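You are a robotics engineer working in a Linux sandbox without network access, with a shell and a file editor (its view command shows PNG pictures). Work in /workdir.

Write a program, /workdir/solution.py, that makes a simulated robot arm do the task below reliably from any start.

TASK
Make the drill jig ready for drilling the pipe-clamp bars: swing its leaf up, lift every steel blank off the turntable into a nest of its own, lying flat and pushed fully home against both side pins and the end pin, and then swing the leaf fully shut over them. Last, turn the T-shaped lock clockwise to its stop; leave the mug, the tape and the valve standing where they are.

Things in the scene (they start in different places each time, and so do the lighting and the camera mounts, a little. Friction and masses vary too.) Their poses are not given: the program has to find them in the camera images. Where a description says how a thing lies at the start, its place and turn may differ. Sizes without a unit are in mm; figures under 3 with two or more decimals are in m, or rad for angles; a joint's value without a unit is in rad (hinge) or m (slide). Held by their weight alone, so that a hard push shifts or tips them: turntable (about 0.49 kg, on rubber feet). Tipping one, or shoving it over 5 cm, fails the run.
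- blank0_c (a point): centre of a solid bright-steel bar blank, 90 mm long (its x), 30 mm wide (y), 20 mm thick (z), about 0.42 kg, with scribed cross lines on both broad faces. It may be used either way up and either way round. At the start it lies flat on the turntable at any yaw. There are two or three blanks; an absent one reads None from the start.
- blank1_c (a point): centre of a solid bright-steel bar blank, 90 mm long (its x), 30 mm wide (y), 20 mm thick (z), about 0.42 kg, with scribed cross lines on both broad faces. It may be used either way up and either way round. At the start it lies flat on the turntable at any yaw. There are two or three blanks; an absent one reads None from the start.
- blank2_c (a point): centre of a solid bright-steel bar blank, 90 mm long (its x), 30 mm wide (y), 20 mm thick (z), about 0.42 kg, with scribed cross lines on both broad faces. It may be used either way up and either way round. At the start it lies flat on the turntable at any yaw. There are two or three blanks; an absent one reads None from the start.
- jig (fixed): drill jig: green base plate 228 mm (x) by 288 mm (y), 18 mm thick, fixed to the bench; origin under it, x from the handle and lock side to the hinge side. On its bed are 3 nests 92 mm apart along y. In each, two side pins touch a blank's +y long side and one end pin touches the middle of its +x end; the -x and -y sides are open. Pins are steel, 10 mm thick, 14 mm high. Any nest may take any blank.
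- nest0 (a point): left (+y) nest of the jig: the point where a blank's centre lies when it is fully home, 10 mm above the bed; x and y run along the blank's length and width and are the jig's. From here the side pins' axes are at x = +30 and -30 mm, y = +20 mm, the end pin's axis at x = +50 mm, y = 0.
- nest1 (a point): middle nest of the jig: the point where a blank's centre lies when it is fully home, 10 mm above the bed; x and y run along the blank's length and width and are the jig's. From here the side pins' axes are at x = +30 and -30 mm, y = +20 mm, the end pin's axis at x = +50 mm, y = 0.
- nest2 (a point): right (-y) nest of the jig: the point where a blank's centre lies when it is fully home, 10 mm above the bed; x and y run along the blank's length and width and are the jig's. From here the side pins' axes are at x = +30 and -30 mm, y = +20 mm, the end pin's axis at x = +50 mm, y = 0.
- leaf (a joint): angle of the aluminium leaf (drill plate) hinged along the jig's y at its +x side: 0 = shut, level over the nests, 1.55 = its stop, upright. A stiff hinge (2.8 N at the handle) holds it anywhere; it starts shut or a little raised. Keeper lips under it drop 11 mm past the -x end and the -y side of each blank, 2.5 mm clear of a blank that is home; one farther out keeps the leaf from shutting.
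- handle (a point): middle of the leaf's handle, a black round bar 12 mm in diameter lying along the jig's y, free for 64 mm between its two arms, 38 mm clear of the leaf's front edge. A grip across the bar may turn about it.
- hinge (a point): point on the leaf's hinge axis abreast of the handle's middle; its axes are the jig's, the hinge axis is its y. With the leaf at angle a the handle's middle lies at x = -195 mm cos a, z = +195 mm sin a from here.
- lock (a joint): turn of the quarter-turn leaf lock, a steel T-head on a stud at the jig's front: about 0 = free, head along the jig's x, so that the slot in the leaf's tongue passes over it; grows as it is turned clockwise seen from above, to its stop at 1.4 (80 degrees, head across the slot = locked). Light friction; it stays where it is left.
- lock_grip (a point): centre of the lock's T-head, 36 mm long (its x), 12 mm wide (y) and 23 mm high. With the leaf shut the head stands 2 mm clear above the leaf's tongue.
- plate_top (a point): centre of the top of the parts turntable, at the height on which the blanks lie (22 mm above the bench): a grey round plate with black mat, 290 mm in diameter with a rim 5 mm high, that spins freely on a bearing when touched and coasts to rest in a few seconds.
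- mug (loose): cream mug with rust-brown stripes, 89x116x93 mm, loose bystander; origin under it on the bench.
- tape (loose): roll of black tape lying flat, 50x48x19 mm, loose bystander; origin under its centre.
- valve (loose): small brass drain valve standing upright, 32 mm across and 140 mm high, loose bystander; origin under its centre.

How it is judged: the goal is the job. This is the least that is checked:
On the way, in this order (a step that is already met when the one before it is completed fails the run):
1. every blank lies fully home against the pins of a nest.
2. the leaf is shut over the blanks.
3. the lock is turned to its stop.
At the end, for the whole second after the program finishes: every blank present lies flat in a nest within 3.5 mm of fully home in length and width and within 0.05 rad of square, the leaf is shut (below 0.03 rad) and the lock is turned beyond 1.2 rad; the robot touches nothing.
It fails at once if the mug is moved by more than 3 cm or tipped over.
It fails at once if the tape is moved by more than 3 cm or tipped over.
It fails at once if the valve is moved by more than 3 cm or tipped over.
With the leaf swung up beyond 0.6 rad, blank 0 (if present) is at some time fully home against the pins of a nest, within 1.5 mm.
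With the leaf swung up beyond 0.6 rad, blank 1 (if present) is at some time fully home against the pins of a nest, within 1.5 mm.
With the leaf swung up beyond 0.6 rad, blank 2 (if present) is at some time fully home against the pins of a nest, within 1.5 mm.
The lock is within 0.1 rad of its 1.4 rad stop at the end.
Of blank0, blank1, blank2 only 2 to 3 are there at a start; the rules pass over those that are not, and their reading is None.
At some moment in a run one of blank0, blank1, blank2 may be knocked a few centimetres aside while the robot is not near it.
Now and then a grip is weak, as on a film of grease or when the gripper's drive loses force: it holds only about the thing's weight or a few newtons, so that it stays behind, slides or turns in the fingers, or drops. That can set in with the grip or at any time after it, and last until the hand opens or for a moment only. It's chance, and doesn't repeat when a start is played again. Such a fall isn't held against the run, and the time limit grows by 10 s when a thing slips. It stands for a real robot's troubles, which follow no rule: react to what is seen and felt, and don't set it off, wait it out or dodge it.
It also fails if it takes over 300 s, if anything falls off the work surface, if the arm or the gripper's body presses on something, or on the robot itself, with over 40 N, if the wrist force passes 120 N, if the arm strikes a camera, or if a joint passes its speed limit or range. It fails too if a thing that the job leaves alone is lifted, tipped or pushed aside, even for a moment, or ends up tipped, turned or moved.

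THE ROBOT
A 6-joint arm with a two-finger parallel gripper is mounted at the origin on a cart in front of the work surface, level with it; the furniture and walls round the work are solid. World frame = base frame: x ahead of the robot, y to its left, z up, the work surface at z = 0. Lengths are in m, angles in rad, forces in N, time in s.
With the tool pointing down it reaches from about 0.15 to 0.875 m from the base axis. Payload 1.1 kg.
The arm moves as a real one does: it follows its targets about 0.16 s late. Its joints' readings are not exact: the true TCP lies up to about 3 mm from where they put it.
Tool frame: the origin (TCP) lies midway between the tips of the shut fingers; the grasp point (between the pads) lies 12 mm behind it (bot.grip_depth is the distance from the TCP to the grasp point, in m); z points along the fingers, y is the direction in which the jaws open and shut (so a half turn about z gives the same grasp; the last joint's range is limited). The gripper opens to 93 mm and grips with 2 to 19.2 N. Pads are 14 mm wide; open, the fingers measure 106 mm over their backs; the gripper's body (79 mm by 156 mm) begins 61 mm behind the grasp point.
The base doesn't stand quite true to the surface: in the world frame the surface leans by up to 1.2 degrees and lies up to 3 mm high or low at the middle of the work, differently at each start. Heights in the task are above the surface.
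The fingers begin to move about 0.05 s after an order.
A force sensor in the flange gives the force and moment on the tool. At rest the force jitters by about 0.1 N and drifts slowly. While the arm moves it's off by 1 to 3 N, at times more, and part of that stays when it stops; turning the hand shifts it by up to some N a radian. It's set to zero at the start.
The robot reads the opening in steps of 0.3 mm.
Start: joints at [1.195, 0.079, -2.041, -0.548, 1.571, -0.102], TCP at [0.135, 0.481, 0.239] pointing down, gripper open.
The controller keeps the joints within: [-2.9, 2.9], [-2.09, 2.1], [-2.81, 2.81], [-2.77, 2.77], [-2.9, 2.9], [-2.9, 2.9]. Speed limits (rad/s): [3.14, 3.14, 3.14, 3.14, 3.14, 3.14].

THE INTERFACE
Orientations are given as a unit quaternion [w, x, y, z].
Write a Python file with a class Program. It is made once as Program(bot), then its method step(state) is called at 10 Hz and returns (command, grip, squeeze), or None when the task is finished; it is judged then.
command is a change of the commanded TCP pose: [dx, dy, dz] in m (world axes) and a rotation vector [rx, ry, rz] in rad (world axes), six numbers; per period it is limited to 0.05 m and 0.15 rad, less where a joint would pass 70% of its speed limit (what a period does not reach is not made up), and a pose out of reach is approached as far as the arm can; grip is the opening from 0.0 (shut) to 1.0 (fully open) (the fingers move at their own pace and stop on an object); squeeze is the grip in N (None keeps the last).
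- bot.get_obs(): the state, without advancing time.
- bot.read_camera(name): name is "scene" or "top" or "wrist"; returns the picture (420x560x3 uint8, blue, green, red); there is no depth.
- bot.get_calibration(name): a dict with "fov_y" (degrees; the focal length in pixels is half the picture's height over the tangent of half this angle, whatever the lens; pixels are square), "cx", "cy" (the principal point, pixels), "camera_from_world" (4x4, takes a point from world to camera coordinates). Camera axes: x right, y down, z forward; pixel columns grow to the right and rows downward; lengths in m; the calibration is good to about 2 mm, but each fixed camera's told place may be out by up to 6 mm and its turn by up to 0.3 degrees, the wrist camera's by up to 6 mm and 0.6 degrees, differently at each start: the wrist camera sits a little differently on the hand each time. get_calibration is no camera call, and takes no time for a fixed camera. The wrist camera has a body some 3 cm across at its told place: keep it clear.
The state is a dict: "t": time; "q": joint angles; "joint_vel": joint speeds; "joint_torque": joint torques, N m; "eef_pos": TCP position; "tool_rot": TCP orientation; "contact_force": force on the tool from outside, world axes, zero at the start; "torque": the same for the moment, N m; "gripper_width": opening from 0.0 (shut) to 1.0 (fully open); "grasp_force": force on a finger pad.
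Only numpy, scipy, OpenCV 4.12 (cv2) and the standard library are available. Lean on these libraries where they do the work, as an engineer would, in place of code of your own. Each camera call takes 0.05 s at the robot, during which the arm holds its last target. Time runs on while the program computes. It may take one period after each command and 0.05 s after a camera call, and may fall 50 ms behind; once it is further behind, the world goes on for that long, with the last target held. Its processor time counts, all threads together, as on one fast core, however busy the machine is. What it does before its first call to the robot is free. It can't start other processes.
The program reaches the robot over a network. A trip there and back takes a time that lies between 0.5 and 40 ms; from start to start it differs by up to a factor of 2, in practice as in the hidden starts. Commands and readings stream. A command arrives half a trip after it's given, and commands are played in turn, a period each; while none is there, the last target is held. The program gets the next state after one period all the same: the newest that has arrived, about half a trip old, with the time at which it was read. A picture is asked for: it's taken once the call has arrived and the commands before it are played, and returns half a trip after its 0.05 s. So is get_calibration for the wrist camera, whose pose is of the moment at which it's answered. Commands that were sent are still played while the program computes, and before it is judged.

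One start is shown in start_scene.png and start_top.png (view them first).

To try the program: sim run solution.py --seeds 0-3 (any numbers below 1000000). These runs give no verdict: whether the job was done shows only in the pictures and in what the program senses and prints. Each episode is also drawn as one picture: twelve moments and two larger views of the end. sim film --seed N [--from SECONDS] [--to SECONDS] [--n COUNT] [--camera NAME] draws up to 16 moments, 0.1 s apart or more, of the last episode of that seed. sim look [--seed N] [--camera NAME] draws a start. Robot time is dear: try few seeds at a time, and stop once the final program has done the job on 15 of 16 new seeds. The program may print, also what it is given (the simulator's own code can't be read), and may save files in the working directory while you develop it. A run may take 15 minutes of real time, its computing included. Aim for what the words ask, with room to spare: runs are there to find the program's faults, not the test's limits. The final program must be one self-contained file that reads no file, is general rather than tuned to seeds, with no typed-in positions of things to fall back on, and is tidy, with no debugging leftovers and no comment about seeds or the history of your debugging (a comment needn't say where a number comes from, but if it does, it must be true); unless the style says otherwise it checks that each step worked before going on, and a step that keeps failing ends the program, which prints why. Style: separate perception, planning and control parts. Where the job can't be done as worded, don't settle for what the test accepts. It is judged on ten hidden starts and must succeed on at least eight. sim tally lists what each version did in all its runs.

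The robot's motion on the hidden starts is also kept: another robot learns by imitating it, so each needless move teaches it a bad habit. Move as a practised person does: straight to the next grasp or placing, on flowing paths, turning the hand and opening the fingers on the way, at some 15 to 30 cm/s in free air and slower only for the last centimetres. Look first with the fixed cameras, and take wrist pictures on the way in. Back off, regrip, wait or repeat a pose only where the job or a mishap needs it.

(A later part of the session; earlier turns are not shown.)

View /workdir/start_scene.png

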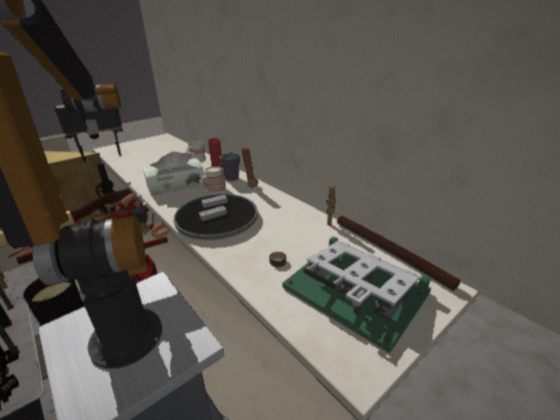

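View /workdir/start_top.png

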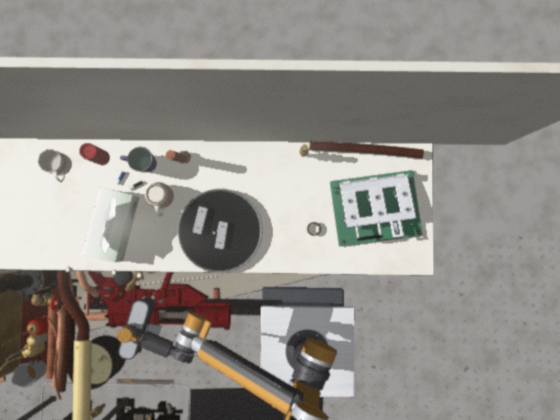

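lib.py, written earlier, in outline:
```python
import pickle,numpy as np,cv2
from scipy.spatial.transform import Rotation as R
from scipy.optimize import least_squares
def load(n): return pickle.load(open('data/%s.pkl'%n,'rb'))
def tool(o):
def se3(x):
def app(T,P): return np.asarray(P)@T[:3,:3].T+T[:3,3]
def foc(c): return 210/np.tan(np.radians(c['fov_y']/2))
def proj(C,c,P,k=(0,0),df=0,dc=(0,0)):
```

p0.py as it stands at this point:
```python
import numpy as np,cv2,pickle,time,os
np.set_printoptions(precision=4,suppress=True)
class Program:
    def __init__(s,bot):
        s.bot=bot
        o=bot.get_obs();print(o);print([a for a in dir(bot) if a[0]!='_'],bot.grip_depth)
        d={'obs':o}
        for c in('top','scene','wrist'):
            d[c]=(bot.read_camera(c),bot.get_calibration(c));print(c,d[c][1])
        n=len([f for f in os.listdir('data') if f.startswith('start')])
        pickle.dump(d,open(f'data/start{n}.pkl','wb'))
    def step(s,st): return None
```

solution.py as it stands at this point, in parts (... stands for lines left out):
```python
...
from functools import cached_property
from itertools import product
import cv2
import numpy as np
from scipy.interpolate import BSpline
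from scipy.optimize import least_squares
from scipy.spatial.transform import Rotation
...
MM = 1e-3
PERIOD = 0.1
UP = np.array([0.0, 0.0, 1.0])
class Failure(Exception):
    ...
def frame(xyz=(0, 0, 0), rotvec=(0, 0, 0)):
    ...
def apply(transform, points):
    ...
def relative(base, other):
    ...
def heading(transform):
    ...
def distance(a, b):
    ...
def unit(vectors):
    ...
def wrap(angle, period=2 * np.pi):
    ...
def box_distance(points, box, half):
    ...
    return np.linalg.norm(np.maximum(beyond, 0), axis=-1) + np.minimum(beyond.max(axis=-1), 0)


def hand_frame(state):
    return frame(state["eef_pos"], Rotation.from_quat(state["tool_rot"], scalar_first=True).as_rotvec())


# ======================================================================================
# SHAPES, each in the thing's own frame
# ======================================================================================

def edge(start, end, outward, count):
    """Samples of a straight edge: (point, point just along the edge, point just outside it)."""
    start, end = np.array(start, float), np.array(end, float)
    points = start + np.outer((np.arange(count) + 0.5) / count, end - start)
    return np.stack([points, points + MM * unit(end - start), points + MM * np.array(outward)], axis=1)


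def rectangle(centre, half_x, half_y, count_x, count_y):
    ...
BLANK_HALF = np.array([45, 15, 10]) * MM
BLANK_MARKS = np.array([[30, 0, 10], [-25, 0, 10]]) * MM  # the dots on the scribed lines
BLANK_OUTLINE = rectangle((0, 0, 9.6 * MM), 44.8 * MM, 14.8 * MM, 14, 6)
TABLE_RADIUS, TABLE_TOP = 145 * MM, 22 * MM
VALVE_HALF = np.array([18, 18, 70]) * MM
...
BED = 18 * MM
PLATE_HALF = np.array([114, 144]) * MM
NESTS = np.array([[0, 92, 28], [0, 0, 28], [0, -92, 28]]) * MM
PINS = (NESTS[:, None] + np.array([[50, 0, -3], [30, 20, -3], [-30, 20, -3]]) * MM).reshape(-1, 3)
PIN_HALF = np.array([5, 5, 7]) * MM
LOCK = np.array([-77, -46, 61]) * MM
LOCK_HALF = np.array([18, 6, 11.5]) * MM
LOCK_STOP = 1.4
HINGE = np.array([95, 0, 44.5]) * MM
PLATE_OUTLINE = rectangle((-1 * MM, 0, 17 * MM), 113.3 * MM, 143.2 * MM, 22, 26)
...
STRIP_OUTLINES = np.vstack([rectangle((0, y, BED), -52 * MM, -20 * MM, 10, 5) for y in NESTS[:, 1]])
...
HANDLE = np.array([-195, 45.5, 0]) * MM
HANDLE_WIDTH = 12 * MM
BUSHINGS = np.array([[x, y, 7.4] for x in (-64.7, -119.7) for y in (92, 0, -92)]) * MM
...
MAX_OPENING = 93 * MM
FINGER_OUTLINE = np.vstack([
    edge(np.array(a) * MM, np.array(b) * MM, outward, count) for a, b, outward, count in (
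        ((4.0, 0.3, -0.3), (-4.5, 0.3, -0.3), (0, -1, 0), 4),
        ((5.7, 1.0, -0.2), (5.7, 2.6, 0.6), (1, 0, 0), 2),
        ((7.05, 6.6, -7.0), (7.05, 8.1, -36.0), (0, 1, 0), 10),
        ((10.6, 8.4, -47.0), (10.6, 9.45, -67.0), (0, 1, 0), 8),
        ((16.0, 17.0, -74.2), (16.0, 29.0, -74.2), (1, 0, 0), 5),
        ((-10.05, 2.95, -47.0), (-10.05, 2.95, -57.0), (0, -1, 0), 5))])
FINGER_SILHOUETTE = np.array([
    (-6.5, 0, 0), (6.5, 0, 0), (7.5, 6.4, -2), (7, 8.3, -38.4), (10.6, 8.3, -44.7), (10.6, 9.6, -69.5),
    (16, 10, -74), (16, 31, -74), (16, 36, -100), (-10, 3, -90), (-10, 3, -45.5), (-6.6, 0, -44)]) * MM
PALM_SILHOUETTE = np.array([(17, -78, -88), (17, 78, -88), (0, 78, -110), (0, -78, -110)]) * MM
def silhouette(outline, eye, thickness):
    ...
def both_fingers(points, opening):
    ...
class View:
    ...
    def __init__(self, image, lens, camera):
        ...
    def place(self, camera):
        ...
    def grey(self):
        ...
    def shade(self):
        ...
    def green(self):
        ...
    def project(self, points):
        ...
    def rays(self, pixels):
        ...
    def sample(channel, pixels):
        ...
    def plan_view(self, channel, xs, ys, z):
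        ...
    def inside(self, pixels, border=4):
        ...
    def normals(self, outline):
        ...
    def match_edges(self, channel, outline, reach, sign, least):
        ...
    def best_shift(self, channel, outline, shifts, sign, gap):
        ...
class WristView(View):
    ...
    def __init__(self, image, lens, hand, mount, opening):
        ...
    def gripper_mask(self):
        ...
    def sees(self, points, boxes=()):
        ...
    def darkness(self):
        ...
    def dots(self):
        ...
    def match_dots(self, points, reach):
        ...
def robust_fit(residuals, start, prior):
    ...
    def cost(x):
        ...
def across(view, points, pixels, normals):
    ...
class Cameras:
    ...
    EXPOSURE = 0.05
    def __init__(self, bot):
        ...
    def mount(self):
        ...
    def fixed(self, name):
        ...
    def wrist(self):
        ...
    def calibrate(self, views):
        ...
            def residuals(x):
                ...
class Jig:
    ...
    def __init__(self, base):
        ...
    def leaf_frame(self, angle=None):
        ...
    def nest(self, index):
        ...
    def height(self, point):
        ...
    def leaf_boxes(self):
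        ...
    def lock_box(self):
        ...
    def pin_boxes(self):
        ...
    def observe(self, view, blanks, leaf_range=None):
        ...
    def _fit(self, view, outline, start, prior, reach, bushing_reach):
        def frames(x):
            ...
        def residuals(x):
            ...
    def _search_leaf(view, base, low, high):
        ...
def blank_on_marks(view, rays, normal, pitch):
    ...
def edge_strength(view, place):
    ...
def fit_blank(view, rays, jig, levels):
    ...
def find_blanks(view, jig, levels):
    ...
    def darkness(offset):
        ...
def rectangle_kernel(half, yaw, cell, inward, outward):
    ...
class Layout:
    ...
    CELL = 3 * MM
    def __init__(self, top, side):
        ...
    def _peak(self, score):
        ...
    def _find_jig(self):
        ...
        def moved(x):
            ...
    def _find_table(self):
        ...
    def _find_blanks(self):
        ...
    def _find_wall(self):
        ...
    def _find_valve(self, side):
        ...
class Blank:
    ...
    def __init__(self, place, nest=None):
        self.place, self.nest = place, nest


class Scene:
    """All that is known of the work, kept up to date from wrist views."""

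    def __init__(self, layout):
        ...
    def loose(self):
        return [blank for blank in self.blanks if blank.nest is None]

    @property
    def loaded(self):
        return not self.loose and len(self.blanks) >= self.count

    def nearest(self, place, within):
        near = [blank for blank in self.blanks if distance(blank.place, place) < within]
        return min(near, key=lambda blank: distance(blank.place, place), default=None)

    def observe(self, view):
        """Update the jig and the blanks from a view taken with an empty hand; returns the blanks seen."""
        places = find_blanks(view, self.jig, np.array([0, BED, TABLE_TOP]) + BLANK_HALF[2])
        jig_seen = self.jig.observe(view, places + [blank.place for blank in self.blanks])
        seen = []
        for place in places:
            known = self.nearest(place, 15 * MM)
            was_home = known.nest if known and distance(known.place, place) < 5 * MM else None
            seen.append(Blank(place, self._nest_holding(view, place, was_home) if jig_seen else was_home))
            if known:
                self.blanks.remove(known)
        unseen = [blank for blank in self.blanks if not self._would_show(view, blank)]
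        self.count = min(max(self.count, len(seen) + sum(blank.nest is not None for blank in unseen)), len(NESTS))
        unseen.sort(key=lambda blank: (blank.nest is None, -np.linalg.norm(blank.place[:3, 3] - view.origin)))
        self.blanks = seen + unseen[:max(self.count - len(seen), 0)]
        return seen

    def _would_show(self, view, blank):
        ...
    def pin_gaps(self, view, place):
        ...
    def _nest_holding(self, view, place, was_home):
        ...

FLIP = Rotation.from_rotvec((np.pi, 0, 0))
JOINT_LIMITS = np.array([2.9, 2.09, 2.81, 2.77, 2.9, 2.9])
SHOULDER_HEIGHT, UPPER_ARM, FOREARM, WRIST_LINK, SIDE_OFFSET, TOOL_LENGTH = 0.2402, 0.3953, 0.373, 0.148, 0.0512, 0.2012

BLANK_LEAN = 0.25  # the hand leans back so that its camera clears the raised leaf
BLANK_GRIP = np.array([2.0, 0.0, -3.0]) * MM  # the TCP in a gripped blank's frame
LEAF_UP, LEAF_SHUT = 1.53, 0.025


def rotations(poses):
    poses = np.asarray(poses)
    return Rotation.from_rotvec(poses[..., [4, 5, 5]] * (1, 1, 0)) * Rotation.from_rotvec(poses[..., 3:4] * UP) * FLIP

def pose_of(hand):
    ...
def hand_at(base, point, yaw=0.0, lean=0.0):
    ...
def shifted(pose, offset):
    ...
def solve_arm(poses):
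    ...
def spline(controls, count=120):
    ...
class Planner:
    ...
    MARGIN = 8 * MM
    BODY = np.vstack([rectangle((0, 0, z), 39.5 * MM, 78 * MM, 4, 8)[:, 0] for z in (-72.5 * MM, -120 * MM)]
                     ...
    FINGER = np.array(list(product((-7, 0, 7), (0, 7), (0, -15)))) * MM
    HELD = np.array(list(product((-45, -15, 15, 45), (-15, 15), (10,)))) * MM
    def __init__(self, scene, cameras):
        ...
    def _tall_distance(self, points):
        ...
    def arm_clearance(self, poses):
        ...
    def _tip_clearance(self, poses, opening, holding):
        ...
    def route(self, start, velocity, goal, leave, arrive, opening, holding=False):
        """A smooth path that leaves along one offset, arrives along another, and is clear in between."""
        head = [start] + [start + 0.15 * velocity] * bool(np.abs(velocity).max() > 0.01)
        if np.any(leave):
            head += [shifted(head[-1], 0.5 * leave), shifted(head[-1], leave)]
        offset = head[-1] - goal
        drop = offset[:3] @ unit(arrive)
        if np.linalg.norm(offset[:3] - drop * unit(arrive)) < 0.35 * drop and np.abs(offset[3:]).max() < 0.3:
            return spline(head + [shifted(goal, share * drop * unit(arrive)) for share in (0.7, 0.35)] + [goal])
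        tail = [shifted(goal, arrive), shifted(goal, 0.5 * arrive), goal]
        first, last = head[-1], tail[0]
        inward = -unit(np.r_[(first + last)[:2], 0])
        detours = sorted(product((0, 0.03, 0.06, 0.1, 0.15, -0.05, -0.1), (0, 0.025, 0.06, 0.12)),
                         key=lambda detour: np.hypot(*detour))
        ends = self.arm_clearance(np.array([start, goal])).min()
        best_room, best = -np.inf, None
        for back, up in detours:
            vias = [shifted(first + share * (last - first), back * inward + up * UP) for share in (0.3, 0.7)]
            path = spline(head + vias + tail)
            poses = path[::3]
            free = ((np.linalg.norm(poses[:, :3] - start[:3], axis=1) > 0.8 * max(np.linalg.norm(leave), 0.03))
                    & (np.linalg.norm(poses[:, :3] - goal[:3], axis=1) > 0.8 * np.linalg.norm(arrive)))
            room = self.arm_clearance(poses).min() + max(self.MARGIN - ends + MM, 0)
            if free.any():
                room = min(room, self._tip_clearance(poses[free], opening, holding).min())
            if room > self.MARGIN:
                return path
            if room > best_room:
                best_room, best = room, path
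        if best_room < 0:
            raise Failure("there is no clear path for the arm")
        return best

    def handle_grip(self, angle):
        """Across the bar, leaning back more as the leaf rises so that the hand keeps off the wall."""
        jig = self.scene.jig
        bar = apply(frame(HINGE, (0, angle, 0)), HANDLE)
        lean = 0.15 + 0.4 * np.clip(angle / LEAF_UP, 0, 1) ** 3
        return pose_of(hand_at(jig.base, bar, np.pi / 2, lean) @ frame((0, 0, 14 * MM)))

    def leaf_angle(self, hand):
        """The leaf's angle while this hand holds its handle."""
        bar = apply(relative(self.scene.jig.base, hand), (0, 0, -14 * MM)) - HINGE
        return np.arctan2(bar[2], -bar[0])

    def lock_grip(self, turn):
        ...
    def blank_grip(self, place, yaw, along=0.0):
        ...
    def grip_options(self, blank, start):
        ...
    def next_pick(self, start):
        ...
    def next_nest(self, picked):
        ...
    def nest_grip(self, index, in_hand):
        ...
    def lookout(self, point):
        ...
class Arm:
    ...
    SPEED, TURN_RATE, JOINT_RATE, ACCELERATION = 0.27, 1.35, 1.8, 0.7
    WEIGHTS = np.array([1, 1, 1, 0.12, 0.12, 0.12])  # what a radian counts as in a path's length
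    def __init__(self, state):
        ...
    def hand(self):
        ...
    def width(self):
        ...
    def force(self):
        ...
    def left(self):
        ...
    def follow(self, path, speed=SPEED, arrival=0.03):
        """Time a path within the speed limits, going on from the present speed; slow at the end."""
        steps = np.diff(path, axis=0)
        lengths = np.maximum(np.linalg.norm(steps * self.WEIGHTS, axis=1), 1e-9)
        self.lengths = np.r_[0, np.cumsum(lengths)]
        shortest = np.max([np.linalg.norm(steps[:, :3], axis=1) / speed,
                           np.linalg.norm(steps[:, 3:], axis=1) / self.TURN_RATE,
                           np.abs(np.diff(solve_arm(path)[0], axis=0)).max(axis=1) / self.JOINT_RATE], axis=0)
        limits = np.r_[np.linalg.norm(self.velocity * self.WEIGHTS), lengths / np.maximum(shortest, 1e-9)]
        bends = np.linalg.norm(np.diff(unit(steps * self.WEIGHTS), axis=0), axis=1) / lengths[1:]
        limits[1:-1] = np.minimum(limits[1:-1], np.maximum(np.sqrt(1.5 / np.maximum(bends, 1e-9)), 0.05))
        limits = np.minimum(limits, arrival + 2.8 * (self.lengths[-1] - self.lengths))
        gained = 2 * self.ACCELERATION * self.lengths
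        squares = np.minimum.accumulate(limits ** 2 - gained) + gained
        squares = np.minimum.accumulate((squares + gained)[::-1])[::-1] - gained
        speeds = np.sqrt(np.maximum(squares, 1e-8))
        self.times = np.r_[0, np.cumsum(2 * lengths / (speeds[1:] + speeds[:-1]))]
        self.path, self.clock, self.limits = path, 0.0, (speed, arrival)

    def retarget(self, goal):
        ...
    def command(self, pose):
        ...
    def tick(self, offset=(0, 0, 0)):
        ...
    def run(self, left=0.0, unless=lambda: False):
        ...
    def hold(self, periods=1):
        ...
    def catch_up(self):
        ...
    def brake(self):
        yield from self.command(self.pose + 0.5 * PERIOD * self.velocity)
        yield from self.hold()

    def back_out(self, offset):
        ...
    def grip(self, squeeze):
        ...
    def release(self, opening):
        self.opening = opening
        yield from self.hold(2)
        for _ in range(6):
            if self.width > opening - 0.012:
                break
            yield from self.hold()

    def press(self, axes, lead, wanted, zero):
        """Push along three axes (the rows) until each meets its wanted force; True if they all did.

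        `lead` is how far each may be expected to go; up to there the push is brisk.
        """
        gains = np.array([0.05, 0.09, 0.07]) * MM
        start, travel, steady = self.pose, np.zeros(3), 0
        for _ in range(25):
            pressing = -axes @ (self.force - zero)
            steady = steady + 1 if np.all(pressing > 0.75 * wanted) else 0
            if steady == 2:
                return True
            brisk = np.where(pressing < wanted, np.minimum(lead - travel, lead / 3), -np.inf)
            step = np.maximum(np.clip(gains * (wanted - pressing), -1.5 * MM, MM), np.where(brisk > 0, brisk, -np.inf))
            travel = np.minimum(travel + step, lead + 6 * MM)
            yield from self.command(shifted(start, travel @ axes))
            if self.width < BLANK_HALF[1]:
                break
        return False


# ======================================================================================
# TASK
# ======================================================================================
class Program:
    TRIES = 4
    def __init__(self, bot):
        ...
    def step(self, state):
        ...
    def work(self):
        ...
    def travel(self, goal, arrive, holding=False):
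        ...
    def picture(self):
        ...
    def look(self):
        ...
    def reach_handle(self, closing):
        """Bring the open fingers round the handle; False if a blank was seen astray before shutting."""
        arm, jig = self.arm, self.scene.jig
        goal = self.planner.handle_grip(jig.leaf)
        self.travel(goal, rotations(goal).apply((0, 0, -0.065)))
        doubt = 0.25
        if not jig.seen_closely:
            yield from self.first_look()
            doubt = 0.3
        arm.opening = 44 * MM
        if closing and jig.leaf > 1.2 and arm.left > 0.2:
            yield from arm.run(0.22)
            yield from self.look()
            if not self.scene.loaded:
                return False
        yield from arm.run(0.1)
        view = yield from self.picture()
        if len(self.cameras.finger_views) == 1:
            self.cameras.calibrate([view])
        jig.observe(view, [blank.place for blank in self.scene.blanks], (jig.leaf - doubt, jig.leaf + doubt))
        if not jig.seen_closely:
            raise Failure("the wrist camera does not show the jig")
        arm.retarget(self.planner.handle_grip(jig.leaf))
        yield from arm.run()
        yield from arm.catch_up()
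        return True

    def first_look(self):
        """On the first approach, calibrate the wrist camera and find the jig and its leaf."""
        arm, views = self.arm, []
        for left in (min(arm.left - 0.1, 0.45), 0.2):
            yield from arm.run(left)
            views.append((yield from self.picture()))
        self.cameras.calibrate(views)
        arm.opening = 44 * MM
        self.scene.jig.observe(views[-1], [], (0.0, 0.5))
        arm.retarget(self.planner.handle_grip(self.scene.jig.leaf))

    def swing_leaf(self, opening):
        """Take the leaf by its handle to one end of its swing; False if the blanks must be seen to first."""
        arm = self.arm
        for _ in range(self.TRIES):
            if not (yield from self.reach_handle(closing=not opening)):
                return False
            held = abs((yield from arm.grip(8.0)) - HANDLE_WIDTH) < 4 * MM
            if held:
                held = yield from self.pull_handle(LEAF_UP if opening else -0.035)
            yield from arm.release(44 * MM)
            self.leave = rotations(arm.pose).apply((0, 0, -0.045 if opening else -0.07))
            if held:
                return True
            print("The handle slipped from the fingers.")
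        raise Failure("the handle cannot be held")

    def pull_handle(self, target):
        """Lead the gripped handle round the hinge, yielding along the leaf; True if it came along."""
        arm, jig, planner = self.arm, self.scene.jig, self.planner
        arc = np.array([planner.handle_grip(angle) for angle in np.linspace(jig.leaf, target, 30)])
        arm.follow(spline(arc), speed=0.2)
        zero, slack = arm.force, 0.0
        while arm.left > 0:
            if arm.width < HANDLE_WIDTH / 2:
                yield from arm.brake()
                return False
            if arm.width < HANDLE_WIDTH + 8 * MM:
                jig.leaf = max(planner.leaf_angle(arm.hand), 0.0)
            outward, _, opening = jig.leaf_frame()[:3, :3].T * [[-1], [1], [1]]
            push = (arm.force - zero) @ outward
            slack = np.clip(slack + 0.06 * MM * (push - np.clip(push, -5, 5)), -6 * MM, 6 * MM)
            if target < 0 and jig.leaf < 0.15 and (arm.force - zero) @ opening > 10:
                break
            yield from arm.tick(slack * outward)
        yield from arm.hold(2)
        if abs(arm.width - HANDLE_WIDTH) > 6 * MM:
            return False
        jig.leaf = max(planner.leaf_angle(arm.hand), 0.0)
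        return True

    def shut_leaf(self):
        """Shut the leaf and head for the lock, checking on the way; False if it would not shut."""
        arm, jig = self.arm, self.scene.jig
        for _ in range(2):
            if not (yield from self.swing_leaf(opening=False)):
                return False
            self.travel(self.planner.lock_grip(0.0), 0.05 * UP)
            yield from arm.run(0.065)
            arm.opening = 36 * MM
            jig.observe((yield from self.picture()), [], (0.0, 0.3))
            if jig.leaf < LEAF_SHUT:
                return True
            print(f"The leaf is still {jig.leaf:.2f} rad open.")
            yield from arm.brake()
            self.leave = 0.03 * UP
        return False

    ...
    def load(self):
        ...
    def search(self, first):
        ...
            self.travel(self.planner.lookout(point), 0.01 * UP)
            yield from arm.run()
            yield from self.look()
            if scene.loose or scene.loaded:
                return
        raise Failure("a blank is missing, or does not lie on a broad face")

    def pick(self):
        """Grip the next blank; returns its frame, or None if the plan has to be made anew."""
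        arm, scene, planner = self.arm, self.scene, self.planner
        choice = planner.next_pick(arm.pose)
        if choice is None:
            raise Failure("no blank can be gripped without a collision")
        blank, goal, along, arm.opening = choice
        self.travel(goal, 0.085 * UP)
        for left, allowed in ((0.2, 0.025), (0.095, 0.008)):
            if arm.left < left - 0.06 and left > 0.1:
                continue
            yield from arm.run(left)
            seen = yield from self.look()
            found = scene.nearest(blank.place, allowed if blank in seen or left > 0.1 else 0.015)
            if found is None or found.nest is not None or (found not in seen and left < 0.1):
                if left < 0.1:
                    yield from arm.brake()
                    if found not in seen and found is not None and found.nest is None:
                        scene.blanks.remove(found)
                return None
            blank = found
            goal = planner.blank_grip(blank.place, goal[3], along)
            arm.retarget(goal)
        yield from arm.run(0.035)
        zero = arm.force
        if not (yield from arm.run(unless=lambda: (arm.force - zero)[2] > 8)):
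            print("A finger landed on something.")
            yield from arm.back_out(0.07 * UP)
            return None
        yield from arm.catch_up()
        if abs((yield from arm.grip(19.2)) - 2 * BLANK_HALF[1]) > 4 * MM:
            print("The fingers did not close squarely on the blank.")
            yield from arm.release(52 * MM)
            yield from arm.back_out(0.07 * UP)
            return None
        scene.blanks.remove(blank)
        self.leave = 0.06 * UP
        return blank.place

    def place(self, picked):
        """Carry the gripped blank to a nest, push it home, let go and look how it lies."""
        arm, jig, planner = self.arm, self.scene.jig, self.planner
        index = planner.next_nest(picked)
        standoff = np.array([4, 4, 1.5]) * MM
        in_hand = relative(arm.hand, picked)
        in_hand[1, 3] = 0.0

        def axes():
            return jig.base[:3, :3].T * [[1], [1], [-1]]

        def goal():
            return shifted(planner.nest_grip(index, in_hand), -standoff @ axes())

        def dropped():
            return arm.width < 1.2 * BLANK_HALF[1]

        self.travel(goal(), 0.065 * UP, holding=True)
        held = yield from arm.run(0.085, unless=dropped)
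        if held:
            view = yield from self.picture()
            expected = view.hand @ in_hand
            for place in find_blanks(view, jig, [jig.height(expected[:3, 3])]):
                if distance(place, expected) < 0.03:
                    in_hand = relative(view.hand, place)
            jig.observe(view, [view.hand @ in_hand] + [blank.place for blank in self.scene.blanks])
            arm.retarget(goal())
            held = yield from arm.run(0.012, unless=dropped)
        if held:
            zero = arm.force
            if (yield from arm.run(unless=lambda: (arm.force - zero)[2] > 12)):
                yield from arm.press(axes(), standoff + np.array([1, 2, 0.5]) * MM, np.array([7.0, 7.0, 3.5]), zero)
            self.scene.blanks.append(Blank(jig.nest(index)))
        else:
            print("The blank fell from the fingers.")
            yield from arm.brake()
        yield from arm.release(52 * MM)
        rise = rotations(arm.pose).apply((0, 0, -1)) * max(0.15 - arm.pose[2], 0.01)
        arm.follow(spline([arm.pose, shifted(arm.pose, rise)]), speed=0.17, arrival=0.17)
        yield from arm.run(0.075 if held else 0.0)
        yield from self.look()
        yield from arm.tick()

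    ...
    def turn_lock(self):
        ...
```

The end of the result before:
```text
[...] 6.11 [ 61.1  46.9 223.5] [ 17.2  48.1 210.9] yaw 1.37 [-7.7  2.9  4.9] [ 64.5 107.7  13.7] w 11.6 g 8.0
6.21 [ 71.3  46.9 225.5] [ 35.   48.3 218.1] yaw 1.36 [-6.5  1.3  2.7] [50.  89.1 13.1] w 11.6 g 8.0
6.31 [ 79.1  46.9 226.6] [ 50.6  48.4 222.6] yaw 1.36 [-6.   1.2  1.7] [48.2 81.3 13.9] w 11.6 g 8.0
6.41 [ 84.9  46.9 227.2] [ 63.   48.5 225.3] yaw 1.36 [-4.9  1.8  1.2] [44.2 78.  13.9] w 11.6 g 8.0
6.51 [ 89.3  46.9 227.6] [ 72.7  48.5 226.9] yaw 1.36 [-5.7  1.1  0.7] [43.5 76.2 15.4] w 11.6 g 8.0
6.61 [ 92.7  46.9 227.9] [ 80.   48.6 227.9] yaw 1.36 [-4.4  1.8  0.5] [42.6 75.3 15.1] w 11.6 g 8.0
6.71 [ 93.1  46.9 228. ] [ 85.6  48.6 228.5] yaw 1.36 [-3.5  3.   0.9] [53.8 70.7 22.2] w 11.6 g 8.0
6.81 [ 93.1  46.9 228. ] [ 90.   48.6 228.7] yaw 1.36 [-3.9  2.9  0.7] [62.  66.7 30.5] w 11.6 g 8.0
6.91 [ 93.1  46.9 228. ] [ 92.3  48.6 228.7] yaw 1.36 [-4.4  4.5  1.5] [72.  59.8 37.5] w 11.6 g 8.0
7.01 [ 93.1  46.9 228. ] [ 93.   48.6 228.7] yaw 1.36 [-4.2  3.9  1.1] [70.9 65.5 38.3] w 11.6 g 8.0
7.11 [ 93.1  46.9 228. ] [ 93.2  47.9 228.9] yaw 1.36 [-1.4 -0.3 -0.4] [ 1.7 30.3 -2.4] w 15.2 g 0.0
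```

```bash
cd /workdir; cat > ed.py <<'E'
s=open('solution.py').read()
def rep(a,b):
    global s
    assert s.count(a)>=1,a
    s=s.replace(a,b)
def between(a,b,new):
    global s
    i=s.index(a);j=s.index(b,i);s=s[:i]+new+s[j:]
def save(): open('solution.py','w').write(s)
E
python3 - <<'E'
exec(open('ed.py').read())
between("    def press(self","\n\n# ======================================================================================\n# TASK",'''    def press(self, axes, lead, wanted, zero):
        """Push sideways along two axes and down along a third (the rows) until each meets its wanted force.

        `lead` is how far each may be expected to go; up to there the push is brisk.
        """
        gains = np.array([0.05, 0.1, 0.08]) * MM
        start, travel, steady = self.pose, np.zeros(3), 0
        for _ in range(20):
            pressing = -axes @ (self.force - zero)
            met = pressing > 0.75 * wanted
            steady = steady + 1 if met[0] and met[1] else 0
            if steady >= (2 if met[2] else 4) or self.width < BLANK_HALF[1]:
                break
            step = gains * (np.clip(pressing, wanted, wanted + 9) - pressing)
            step = np.where(met, step, np.maximum(step, np.minimum(lead - travel, lead / 3)))
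            travel = np.minimum(travel + step, lead + 6 * MM)
            yield from self.command(shifted(start, travel @ axes))
        return steady > 0
''')
rep('''        yield from self.command(self.pose + 0.5 * PERIOD * self.velocity)
        yield from self.hold()
''','''        yield from self.command(self.pose + 0.4 * PERIOD * self.velocity)
        yield from self.hold(2)
        self.follow(np.array([self.pose, self.pose]))
''')
rep("np.sqrt(1.5 /","np.sqrt(2.5 /")
rep("head += [shifted(head[-1], 0.5 * leave), shifted(head[-1], leave)]","head += [shifted(head[-1], 0.3 * leave), shifted(head[-1], leave)]")
rep("shifted(goal, 0.5 * arrive), goal]","shifted(goal, 0.3 * arrive), goal]")
rep('''    def nearest(self, place, within):
        near = [blank for blank in self.blanks if distance(blank.place, place) < within]
        return min(near, key=lambda blank: distance(blank.place, place), default=None)
''','''    def nearest(self, place, within):
        near = [blank for blank in self.blanks if blank.offset(place) < within]
        return min(near, key=lambda blank: blank.offset(place), default=None)
''')
rep('''        self.place, self.nest = place, nest
''','''        self.place, self.nest = place, nest

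    def offset(self, place):
        """About how far the blank's ends are from those of one at another place."""
        turn = wrap(heading(self.place) - heading(place), np.pi)
        return np.hypot(distance(self.place, place), BLANK_HALF[0] * turn)
''')
rep("known = self.nearest(place, 15 * MM)","known = self.nearest(place, 20 * MM)")
rep("distance(known.place, place) < 5 * MM","known.offset(place) < 8 * MM")
between("    def pick(self):","        yield from arm.run(0.035)",'''    def close_in(self, blank, along):
        """Steer by two looks on the way to a blank; returns it as last seen, or None if it is not there."""
        arm, scene = self.arm, self.scene
        allowed = 0.018
        for left in (0.17, 0.055):
            last = left < 0.1
            if not last and arm.left < 0.12:
                continue
            yield from arm.run(left)
            seen = yield from self.look()
            found = scene.nearest(blank.place, allowed)
            if last and found not in seen:
                yield from arm.brake()  # it has moved, is still coasting round, or a finger hid it
                seen = yield from self.look()
                if found in scene.blanks and found not in seen:
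                    scene.blanks.remove(found)
                return None
            if found is None or found.nest is not None:
                return None
            blank, allowed = found, 0.009 if found in seen else allowed
            arm.retarget(self.planner.blank_grip(blank.place, arm.path[-1, 3], along))
        return blank

    def pick(self):
        """Grip the next blank; returns its frame, or None if the plan has to be made anew."""
        arm, scene = self.arm, self.scene
        choice = self.planner.next_pick(arm.pose)
        if choice is None:
            raise Failure("no blank can be gripped without a collision")
        blank, goal, along, arm.opening = choice
        self.travel(goal, 0.085 * UP)
        blank = yield from self.close_in(blank, along)
        if blank is None:
            return None
''')
rep("        yield from arm.run(0.035)\n","")
rep("arm.run(0.085, unless=dropped)","arm.run(0.052, unless=dropped)")
rep("""            held = yield from arm.run(0.012, unless=dropped)
        if held:
            zero = arm.force
            if (yield from arm.run(unless=lambda: (arm.force - zero)[2] > 12)):
                yield from arm.press(""","""            held = yield from arm.run(0.015, unless=dropped)
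        if held:
            zero = arm.force
            yield from arm.run(unless=lambda: (arm.force - zero)[2] > 6)
            yield from arm.press(""")
rep("0.065 * UP, holding=True","0.07 * UP, holding=True")
rep("self.leave = 0.06 * UP","self.leave = 0.068 * UP")
rep("speed=0.17, arrival=0.17)\n        yield from arm.run(0.075 if held else 0.0)\n        yield from self.look()\n        yield from arm.tick()","speed=0.15, arrival=0.15)\n        yield from arm.run(0.08 if held else 0.0)\n        yield from self.look()")
rep("yield from arm.run(0.1)\n        view = yield from self.picture()","yield from arm.run(0.06)\n        view = yield from self.picture()")
rep("min(arm.left - 0.1, 0.45), 0.2)","min(arm.left - 0.1, 0.4), 0.14)")
rep("yield from arm.run(0.065)\n            arm.opening = 36 * MM","yield from arm.run(0.045)\n            arm.opening = 36 * MM")
rep("frame((0, 0, 14 * MM))","frame((0, 0, HANDLE_DEPTH))");rep("(0, 0, -14 * MM)","(0, 0, -HANDLE_DEPTH)")
rep("LEAF_UP, LEAF_SHUT = 1.53, 0.025","HANDLE_DEPTH = 13 * MM  # how far the fingertips reach past the handle's axis\nLEAF_UP, LEAF_SHUT = 1.53, 0.025")
rep("LEAF_UP if opening else -0.035","LEAF_UP if opening else -0.045")
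rep("0.06 * MM * (push - np.clip(push, -5, 5))","0.1 * MM * (push - np.clip(push, -4, 4))")
save()
E
cat > t3.py <<'E'
from lib import *
import solution as S,sys
class Bot:
    def __init__(s,d):s.d=d
    def get_obs(s):return s.d['obs']
    def get_calibration(s,n):return s.d[n][1]
    def read_camera(s,n):return s.d[n][0]
def rooms(b):
    c=S.Cameras(b);sc=S.Scene(S.Layout(c.fixed('top'),c.fixed('scene')));sc.jig.leaf=1.53;P=S.Planner(sc,c);st=P.handle_grip(1.53)
    r=[max(o[1] for o in P.grip_options(x,st)) for x in sc.blanks]
    ps=np.array([P.handle_grip(a) for a in(0,.8,1.53)]+[P.lock_grip(0),P.lock_grip(1.45)]+[P.blank_grip(sc.jig.nest(k),0) for k in range(3)])
    return (np.array(r)*1e3).round(),(P.arm_clearance(ps)*1e3).round(),[round(np.hypot(*(x.place[:2,3]-sc.table))*1e3) for x in sc.blanks]
for n in range(11):print(n,*rooms(Bot(pickle.load(open(f'data/start{n}.pkl','rb')))))
E
python3 t3.py
```

```text
0 [39. 39. 25.] [42. 58. 49. 67. 68. 26. 26. 26.] [95, 56, 82]
1 [39. 33. 39.] [42. 58. 49. 67. 68. 26. 26. 26.] [66, 67, 68]
2 [39. 39.] [42. 58. 49. 67. 68. 26. 26. 26.] [81, 51]
3 [22. 23.] [42. 58. 49. 67. 68. 26. 26. 26.] [88, 28]
4 [34. 39. 39.] [42. 58. 49. 67. 68. 26. 26. 26.] [78, 74, 58]
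5 [39. 29. 39.] [42. 58. 49. 67. 68. 26. 26. 26.] [82, 45, 75]
6 [39. 39.] [42. 58. 49. 67. 68. 26. 26. 26.] [80, 43]
7 [39. 39.] [42. 58. 49. 67. 68. 26. 26. 26.] [72, 68]
8 [39. 39.] [42. 58. 49. 67. 68. 26. 26. 26.] [79, 61]
9 [39. 39. 39.] [42. 58. 49. 67. 68. 26. 26. 26.] [74, 74, 71]
10 [39. 39. 39.] [42. 58. 49. 67. 68. 26. 26. 26.] [66, 68, 69]
```

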